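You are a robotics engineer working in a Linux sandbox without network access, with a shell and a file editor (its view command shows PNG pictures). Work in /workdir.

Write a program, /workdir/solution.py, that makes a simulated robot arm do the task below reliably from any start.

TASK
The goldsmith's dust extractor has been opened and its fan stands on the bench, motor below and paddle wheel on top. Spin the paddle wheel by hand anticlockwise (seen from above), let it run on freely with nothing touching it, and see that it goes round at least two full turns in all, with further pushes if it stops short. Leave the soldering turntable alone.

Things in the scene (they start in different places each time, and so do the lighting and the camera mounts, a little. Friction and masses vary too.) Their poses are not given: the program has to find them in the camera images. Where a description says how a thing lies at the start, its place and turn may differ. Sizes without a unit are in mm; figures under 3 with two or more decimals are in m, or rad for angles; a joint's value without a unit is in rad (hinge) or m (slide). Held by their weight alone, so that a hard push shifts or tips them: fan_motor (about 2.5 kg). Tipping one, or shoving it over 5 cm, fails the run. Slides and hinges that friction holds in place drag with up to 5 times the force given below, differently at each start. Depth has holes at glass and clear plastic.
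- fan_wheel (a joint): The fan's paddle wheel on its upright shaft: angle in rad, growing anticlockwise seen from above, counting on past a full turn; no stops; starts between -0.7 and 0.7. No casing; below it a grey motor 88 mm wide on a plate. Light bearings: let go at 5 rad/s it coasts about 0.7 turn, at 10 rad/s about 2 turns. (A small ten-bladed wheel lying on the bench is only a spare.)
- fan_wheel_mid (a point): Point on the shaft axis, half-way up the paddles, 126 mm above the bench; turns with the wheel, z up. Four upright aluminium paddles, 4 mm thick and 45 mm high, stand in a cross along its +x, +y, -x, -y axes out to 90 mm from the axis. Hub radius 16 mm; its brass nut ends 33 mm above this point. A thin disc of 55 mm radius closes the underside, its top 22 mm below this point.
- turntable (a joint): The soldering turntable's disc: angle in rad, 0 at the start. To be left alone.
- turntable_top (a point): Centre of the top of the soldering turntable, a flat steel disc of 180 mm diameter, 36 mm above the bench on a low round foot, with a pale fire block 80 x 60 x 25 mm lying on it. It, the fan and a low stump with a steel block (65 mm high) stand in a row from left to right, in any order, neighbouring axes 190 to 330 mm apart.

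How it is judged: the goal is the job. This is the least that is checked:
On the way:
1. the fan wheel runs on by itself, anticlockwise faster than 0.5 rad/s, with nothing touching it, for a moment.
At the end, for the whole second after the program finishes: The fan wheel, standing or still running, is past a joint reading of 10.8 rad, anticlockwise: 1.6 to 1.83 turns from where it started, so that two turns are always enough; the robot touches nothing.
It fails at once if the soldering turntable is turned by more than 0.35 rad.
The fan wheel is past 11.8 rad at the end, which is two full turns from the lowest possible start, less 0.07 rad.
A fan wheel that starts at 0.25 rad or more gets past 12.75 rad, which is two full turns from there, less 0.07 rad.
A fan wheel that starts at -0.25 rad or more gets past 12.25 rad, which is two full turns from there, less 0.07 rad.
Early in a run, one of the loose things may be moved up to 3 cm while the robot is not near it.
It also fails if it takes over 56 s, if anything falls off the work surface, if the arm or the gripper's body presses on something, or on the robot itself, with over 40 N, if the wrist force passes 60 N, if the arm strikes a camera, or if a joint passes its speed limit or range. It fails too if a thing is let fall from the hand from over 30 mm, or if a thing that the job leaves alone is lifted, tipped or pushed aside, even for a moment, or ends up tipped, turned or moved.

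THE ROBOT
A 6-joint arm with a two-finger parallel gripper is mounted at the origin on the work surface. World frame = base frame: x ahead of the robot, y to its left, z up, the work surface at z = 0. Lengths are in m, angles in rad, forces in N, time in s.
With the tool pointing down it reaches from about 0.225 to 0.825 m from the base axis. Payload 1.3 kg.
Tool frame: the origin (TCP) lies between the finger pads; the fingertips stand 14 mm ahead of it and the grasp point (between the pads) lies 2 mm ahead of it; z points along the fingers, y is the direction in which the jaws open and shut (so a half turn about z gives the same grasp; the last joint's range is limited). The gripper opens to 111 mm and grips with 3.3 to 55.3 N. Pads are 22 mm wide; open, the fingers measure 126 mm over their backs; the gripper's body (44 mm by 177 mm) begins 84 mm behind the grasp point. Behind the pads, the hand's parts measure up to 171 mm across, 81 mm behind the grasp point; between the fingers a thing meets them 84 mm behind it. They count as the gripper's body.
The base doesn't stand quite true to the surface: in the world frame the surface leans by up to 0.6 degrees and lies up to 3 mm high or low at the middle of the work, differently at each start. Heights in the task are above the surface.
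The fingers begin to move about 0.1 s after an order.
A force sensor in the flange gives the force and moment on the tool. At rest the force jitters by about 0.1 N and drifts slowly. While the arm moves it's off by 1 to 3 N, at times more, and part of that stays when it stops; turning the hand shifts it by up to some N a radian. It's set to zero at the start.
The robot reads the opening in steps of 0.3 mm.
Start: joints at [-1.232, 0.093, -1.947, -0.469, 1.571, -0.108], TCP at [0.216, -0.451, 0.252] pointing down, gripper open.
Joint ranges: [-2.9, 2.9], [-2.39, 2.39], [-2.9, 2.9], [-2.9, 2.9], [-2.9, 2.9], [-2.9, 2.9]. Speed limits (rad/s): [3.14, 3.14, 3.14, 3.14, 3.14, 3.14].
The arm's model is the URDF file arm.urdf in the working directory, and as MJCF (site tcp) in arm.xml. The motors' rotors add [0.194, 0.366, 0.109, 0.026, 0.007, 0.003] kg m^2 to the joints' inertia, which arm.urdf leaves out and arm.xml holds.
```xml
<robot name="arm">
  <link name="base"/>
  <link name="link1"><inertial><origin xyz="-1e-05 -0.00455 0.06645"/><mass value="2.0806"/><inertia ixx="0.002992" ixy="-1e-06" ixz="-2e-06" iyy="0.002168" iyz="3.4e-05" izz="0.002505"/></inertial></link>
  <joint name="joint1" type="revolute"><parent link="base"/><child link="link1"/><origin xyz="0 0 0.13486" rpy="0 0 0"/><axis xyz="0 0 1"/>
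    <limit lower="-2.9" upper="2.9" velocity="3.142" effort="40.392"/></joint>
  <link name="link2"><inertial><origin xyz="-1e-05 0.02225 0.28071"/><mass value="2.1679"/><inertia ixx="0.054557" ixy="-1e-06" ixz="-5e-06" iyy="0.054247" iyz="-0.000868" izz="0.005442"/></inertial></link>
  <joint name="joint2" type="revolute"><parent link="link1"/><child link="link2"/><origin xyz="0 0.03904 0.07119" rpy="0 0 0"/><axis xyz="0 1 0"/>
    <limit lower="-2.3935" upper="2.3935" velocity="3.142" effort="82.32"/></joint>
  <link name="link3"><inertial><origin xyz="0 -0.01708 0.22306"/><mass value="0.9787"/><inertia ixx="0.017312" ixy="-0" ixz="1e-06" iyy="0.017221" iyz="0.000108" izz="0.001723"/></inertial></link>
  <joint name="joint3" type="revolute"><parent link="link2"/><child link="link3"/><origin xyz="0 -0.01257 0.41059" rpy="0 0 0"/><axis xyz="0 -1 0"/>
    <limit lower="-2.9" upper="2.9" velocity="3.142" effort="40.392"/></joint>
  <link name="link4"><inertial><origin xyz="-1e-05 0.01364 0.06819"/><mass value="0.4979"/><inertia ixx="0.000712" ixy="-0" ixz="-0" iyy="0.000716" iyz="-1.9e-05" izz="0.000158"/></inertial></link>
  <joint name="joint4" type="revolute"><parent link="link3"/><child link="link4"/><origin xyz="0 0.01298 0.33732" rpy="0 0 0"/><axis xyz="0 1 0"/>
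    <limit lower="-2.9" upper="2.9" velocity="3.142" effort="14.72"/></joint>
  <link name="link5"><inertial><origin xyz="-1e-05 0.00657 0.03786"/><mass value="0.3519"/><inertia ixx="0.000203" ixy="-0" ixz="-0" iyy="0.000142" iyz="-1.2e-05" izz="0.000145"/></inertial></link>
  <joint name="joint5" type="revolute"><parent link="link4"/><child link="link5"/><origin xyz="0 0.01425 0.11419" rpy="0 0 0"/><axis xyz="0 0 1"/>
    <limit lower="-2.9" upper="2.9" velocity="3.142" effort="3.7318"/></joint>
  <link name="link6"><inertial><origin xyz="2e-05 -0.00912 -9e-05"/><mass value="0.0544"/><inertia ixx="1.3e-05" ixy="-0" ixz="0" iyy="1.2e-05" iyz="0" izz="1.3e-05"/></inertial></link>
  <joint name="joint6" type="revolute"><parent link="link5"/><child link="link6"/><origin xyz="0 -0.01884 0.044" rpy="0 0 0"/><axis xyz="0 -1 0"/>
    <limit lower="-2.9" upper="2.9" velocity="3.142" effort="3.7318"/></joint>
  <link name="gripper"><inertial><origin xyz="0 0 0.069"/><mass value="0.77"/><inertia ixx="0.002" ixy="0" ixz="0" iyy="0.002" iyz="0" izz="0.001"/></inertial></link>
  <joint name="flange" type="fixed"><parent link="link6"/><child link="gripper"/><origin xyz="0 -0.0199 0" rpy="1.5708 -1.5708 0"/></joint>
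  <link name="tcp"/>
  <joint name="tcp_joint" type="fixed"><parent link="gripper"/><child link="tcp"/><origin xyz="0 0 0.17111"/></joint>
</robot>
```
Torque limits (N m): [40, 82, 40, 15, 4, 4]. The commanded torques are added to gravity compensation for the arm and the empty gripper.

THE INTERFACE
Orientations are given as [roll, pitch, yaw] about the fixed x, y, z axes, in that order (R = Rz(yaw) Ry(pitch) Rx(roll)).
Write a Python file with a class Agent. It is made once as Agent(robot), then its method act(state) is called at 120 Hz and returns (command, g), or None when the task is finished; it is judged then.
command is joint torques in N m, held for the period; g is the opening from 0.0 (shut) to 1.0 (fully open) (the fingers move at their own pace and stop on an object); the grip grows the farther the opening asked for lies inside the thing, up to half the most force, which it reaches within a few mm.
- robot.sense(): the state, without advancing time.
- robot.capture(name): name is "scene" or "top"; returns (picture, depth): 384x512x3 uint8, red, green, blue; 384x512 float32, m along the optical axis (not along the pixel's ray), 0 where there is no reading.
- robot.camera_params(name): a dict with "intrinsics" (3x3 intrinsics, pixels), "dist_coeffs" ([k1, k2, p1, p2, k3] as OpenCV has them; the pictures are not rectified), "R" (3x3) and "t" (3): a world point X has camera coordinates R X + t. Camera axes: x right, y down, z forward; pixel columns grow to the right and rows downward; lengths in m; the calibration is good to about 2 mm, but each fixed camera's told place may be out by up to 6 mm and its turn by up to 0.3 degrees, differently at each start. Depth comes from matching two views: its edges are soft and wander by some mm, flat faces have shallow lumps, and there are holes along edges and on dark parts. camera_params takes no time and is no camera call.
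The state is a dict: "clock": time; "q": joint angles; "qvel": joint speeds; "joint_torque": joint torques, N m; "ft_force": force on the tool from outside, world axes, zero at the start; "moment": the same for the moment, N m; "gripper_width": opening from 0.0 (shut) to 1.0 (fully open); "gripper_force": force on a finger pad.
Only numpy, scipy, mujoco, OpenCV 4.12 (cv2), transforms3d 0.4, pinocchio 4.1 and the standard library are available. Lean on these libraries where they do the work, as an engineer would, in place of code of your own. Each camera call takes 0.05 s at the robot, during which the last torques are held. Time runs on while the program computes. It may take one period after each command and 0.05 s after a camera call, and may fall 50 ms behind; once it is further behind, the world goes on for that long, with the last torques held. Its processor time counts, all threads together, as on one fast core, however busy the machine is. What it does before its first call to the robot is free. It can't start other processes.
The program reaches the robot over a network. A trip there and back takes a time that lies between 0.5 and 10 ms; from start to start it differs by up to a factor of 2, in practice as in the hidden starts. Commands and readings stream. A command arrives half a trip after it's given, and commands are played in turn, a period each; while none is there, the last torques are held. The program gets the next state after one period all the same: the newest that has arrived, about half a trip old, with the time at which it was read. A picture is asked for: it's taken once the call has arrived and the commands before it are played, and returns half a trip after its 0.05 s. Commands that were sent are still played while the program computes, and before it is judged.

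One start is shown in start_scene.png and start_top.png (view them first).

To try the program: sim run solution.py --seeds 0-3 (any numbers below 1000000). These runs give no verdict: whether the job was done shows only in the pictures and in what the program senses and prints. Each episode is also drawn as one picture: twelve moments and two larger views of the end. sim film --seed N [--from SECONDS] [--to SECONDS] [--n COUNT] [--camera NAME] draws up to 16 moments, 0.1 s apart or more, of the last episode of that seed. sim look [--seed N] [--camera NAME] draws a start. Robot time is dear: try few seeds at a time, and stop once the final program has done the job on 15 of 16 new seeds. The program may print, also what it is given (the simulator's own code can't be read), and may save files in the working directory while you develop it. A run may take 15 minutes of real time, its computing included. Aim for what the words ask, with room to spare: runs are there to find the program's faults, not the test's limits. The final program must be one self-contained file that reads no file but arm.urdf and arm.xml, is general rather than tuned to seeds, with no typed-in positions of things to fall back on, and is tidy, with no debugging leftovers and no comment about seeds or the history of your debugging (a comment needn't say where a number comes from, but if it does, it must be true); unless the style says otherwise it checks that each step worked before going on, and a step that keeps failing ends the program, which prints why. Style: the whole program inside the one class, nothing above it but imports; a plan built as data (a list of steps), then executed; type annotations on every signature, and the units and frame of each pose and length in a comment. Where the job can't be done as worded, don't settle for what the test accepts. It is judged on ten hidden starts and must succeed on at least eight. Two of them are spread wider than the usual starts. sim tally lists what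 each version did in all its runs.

View /workdir/start_scene.png

View /workdir/start_top.png

```bash
cd /workdir; ls -la; cat arm.xml; sim --help; sim run --help; nproc
```

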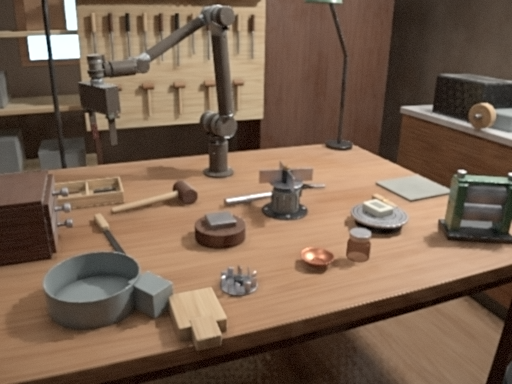

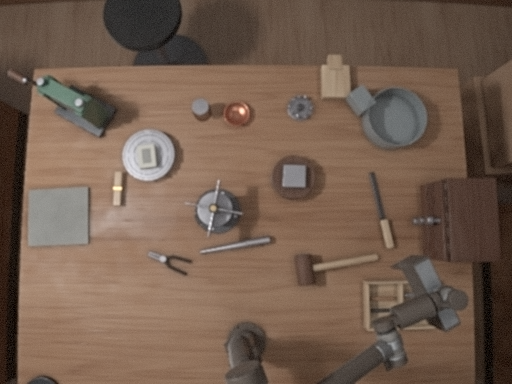

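```text
total 572
drwxr-xr-x  3 agent agent   4096 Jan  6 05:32 .
drwxr-xr-x 23 root  root    4096 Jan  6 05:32 ..
-rw-r--r--  1 agent agent   3042 Jan  1  1970 arm.urdf
-rw-r--r--  1 agent agent   2086 Jan  1  1970 arm.xml
drwxr-xr-x  2 agent agent   4096 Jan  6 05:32 pics
-rw-r--r--  1 agent agent 277352 Jan  1  1970 start_scene.png
-rw-r--r--  1 agent agent 283483 Jan  1  1970 start_top.png
<mujoco model="arm">
  <compiler angle="radian" eulerseq="XYZ"/>
  <worldbody>
    <body name="link1" pos="0 0 0.13486" euler="0 0 0">
      <joint name="joint1" axis="0 0 1" range="-2.9 2.9" armature="0.194"/>
      <inertial pos="-1e-05 -0.00455 0.06645" mass="2.0806" fullinertia="0.002992 0.002168 0.002505 -1e-06 -2e-06 3.4e-05"/>
      <body name="link2" pos="0 0.03904 0.07119" euler="0 0 0">
        <joint name="joint2" axis="0 1 0" range="-2.3935 2.3935" armature="0.366"/>
        <inertial pos="-1e-05 0.02225 0.28071" mass="2.1679" fullinertia="0.054557 0.054247 0.005442 -1e-06 -5e-06 -0.000868"/>
        <body name="link3" pos="0 -0.01257 0.41059" euler="0 0 0">
          <joint name="joint3" axis="0 -1 0" range="-2.9 2.9" armature="0.109"/>
          <inertial pos="0 -0.01708 0.22306" mass="0.9787" fullinertia="0.017312 0.017221 0.001723 -0 1e-06 0.000108"/>
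          <body name="link4" pos="0 0.01298 0.33732" euler="0 0 0">
            <joint name="joint4" axis="0 1 0" range="-2.9 2.9" armature="0.0262"/>
            <inertial pos="-1e-05 0.01364 0.06819" mass="0.4979" fullinertia="0.000712 0.000716 0.000158 -0 -0 -1.9e-05"/>
            <body name="link5" pos="0 0.01425 0.11419" euler="0 0 0">
              <joint name="joint5" axis="0 0 1" range="-2.9 2.9" armature="0.00687"/>
              <inertial pos="-1e-05 0.00657 0.03786" mass="0.3519" fullinertia="0.000203 0.000142 0.000145 -0 -0 -1.2e-05"/>
              <body name="link6" pos="0 -0.01884 0.044" euler="0 0 0">
                <joint name="joint6" axis="0 -1 0" range="-2.9 2.9" armature="0.00334"/>
                <inertial pos="2e-05 -0.00912 -9e-05" mass="0.0544" fullinertia="1.3e-05 1.2e-05 1.3e-05 -0 0 0"/>
                <body name="gripper" pos="0 -0.0199 0" euler="1.5708 -1.5708 0">
                  <inertial pos="0 0 0.069" mass="0.77" diaginertia="0.002 0.002 0.001"/>
                  <site name="tcp" pos="0 0 0.17111"/>
                </body>
              </body>
            </body>
          </body>
        </body>
      </body>
    </body>
  </worldbody>
</mujoco>usage: sim [-h] {run,look,film,tally} ...

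positional arguments:
  {run,look,film,tally}

options:
  -h, --help            show this help message and exit
usage: sim run [-h] [--seeds SEEDS] [--film] program

positional arguments:
  program

options:
  -h, --help     show this help message and exit
  --seeds SEEDS
  --film
4
```

```bash
cd /workdir; sim look --help; sim film --help; mkdir -p dev; cat > dev/grab.py <<'E'
import numpy as np, time, os, pickle
class Agent:
    def __init__(s, robot):
        d={}
        for n in ("top","scene"):
            d[n]=[robot.capture(n) for _ in range(2)]
            d[n+"_p"]=robot.camera_params(n)
        d['s']=robot.sense()
        k=0
        while os.path.exists(f"/workdir/dev/d{k}.pkl"): k+=1
        pickle.dump(d,open(f"/workdir/dev/d{k}.pkl","wb"))
        print(k,d['top_p'],d['s'])
    def act(s,state): return None
E
sim run dev/grab.py --seeds 0-3; ls dev pics
```

```text
usage: sim look [-h] [--seed SEED] [--camera CAMERA]

options:
  -h, --help       show this help message and exit
  --seed SEED
  --camera CAMERA
usage: sim film [-h] [--seed SEED] [--from START] [--to STOP] [--n N]
                [--camera CAMERA]

options:
  -h, --help       show this help message and exit
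  --seed SEED
  --from START
  --to STOP
  --n N
  --camera CAMERA
seed 0: ran (1.51 s)
  peaks (forces smoothed over 0.04 s; joint_speed as a share of its limit): {'wrist_N': 3.65, 'joint_speed': 0.07}
  printed:
    1 {'intrinsics': array([[362.78923972,   0.        , 253.37234359],
           [  0.        , 362.78923972, 191.62528805],
           [  0.        ,   0.        ,   1.        ]]), 'dist_coeffs': array([-0.08155251,  0.        ,  0.        ,  0.        ,  0.        ]), 'R': array([[-0.00734011, -0.99996676, -0.00355116],
           [-0.9940546 ,  0.00768242, -0.10861142],
           [ 0.10863509,  0.00273282, -0.99407794]]), 't': array([-0.02904272,  0.51099728,  1.20136216])} {'clock': 0.2083, 'q': array([-1.23069659,  0.10410405, -1.95396899, -0.45953475,  1.57259827,
           -0.10759957]), 'qvel': array([ 0.00148697,  0.00133988,  0.00181412, -0.00237656, -0.00150988,
            0.00062743]), 'joint_torque': array([-6.79582089e-02, -1.05695855e+01,  8.94809711e+00, -2.09616058e+00,
            9.11623528e-03, -1.03819499e-02]), 'ft_force': array([-0.95832487,  0.01734967,  1.87820949]), 'moment': array([-0.05636015,  0.0179748 ,  0.00755732]), 'gripper_force': 0.0, 'gripper_width': 0.9998560115190784}
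seed 1: ran (1.51 s)
  peaks (forces smoothed over 0.04 s; joint_speed as a share of its limit): {'wrist_N': 3.64, 'joint_speed': 0.06}
  printed:
    2 {'intrinsics': array([[362.78923972,   0.        , 253.37234359],
           [  0.        , 362.78923972, 191.62528805],
           [  0.        ,   0.        ,   1.        ]]), 'dist_coeffs': array([-0.08155251,  0.        ,  0.        ,  0.        ,  0.        ]), 'R': array([[-2.00839255e-02, -9.99795460e-01, -2.38189752e-03],
           [-9.93739813e-01,  2.02240403e-02, -1.09873437e-01],
           [ 1.09899136e-01,  1.60296459e-04, -9.93942732e-01]]), 't': array([-0.00756905,  0.50750101,  1.22066147])} {'clock': 0.2083, 'q': array([-1.2357983 ,  0.10408148, -1.95393935, -0.45953193,  1.56608296,
           -0.10759674]), 'qvel': array([-0.00034643,  0.00011552, -0.00152822,  0.00280306,  0.00221438,
            0.00019378]), 'joint_torque': array([  0.10291371, -10.57614197,   8.8787341 ,  -2.10374523,
             0.01925233,  -0.01577009]), 'ft_force': array([ 0.53997391, -0.32153058,  1.56095526]), 'moment': array([-0.04528177, -0.01252206,  0.00196494]), 'gripper_force': 0.0, 'gripper_width': 0.9998560115190784}
seed 2: ran (1.51 s)
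  peaks (forces smoothed over 0.04 s; joint_speed as a share of its limit): {'wrist_N': 3.65, 'joint_speed': 0.07}
  printed:
    3 {'intrinsics': array([[362.78923972,   0.        , 253.37234359],
           [  0.        , 362.78923972, 191.62528805],
           [  0.        ,   0.        ,   1.        ]]), 'dist_coeffs': array([-0.08155251,  0.        ,  0.        ,  0.        ,  0.        ]), 'R': array([[ 0.01450225, -0.99970417,  0.01952561],
           [-0.99321719, -0.01665572, -0.11507472],
           [ 0.11536589, -0.01772433, -0.99316492]]), 't': array([-0.0407929 ,  0.51247879,  1.22124851])} {'clock': 0.2083, 'q': array([-1.2291854 ,  0.10409737, -1.95396322, -0.45953581,  1.57422775,
           -0.1075997 ]), 'qvel': array([-1.57755246e-04, -5.49351893e-04, -1.22154205e-03,  2.80381210e-04,
           -7.37716187e-05, -1.13000326e-04]), 'joint_torque': array([-7.52652953e-02, -1.05380579e+01,  8.89963007e+00, -2.15573140e+00,
           -7.78456077e-03, -5.15069696e-02]), 'ft_force': array([-0.30015725, -0.33744774,  1.64811789]), 'moment': array([-0.05013789, -0.01300167,  0.01056093]), 'gripper_force': 0.0, 'gripper_width': 0.9998560115190784}
seed 3: ran (1.51 s)
  peaks (forces smoothed over 0.04 s; joint_speed as a share of its limit): {'wrist_N': 3.68, 'joint_speed': 0.06}
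  printed:
    0 {'intrinsics': array([[362.78923972,   0.        , 253.37234359],
           [  0.        , 362.78923972, 191.62528805],
           [  0.        ,   0.        ,   1.        ]]), 'dist_coeffs': array([-0.08155251,  0.        ,  0.        ,  0.        ,  0.        ]), 'R': array([[ 0.02344875, -0.99966657, -0.01081237],
           [-0.99536596, -0.02233626, -0.09352911],
           [ 0.09325641,  0.01295541, -0.99555783]]), 't': array([-0.01718831,  0.48798122,  1.23080011])} {'clock': 0.2083, 'q': array([-1.22734155,  0.10410704, -1.95398779, -0.45952915,  1.57595639,
           -0.10760117]), 'qvel': array([-6.47834160e-04,  1.51410925e-03,  1.26140801e-03, -2.24335252e-03,
           -1.49152779e-03, -8.22496461e-05]), 'joint_torque': array([-1.30523718e-01, -1.06066905e+01,  8.91284306e+00, -2.09455251e+00,
           -6.76641380e-03,  2.99115725e-02]), 'ft_force': array([-0.3252594 , -0.48204999,  2.2865957 ]), 'moment': array([-0.0570647 , -0.00380662,  0.00250669]), 'gripper_force': 0.0, 'gripper_width': 0.9998560115190784}
4 run
dev:
d0.pkl
d1.pkl
d2.pkl
d3.pkl
grab.py

pics:
```

```bash
cd /workdir; cat > dev/viz.py <<'E'
import pickle,numpy as np,cv2
def cloud(dep,p):
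    K=p['intrinsics'];v,u=np.mgrid[:384,:512]
    n=cv2.undistortPoints(np.stack([u,v],-1).reshape(-1,1,2).astype(np.float64),K,p['dist_coeffs']).reshape(384,512,2)
    X=np.concatenate([n,np.ones((384,512,1))],-1)*dep[...,None]
    return (X-p['t'])@p['R']
if __name__=="__main__":
  rows=[]
  for k in range(4):
    d=pickle.load(open(f'dev/d{k}.pkl','rb'))
    r=[]
    for n in('top','scene'):
        im,dep=d[n][0];X=cloud(dep,d[n+'_p'])
        h=cv2.applyColorMap(np.clip((X[...,2]+.01)/.2*255,0,255).astype(np.uint8),cv2.COLORMAP_TURBO);h[dep==0]=0
        r+=[im[...,::-1],h]
        print(n,-d[n+'_p']['R'].T@d[n+'_p']['t'])
    rows.append(np.hstack(r))
  cv2.imwrite('dev/v.png',np.vstack(rows))
E
python3 dev/viz.py
```

View /workdir/dev/v.png

```text
top [ 0.37134294 -0.02222841  1.27078729]
scene [ 1.66306545 -0.50929543  0.60644394]
top [ 0.37723593 -0.03625056  1.24964463]
scene [ 1.6506186  -0.50168928  0.61131987]
top [ 0.3700223  -0.01802689  1.26901045]
scene [ 1.65800431 -0.51938178  0.56365356]
top [ 0.36870392 -0.01059932  1.27267104]
scene [ 1.66876629 -0.49625933  0.59546721]
```

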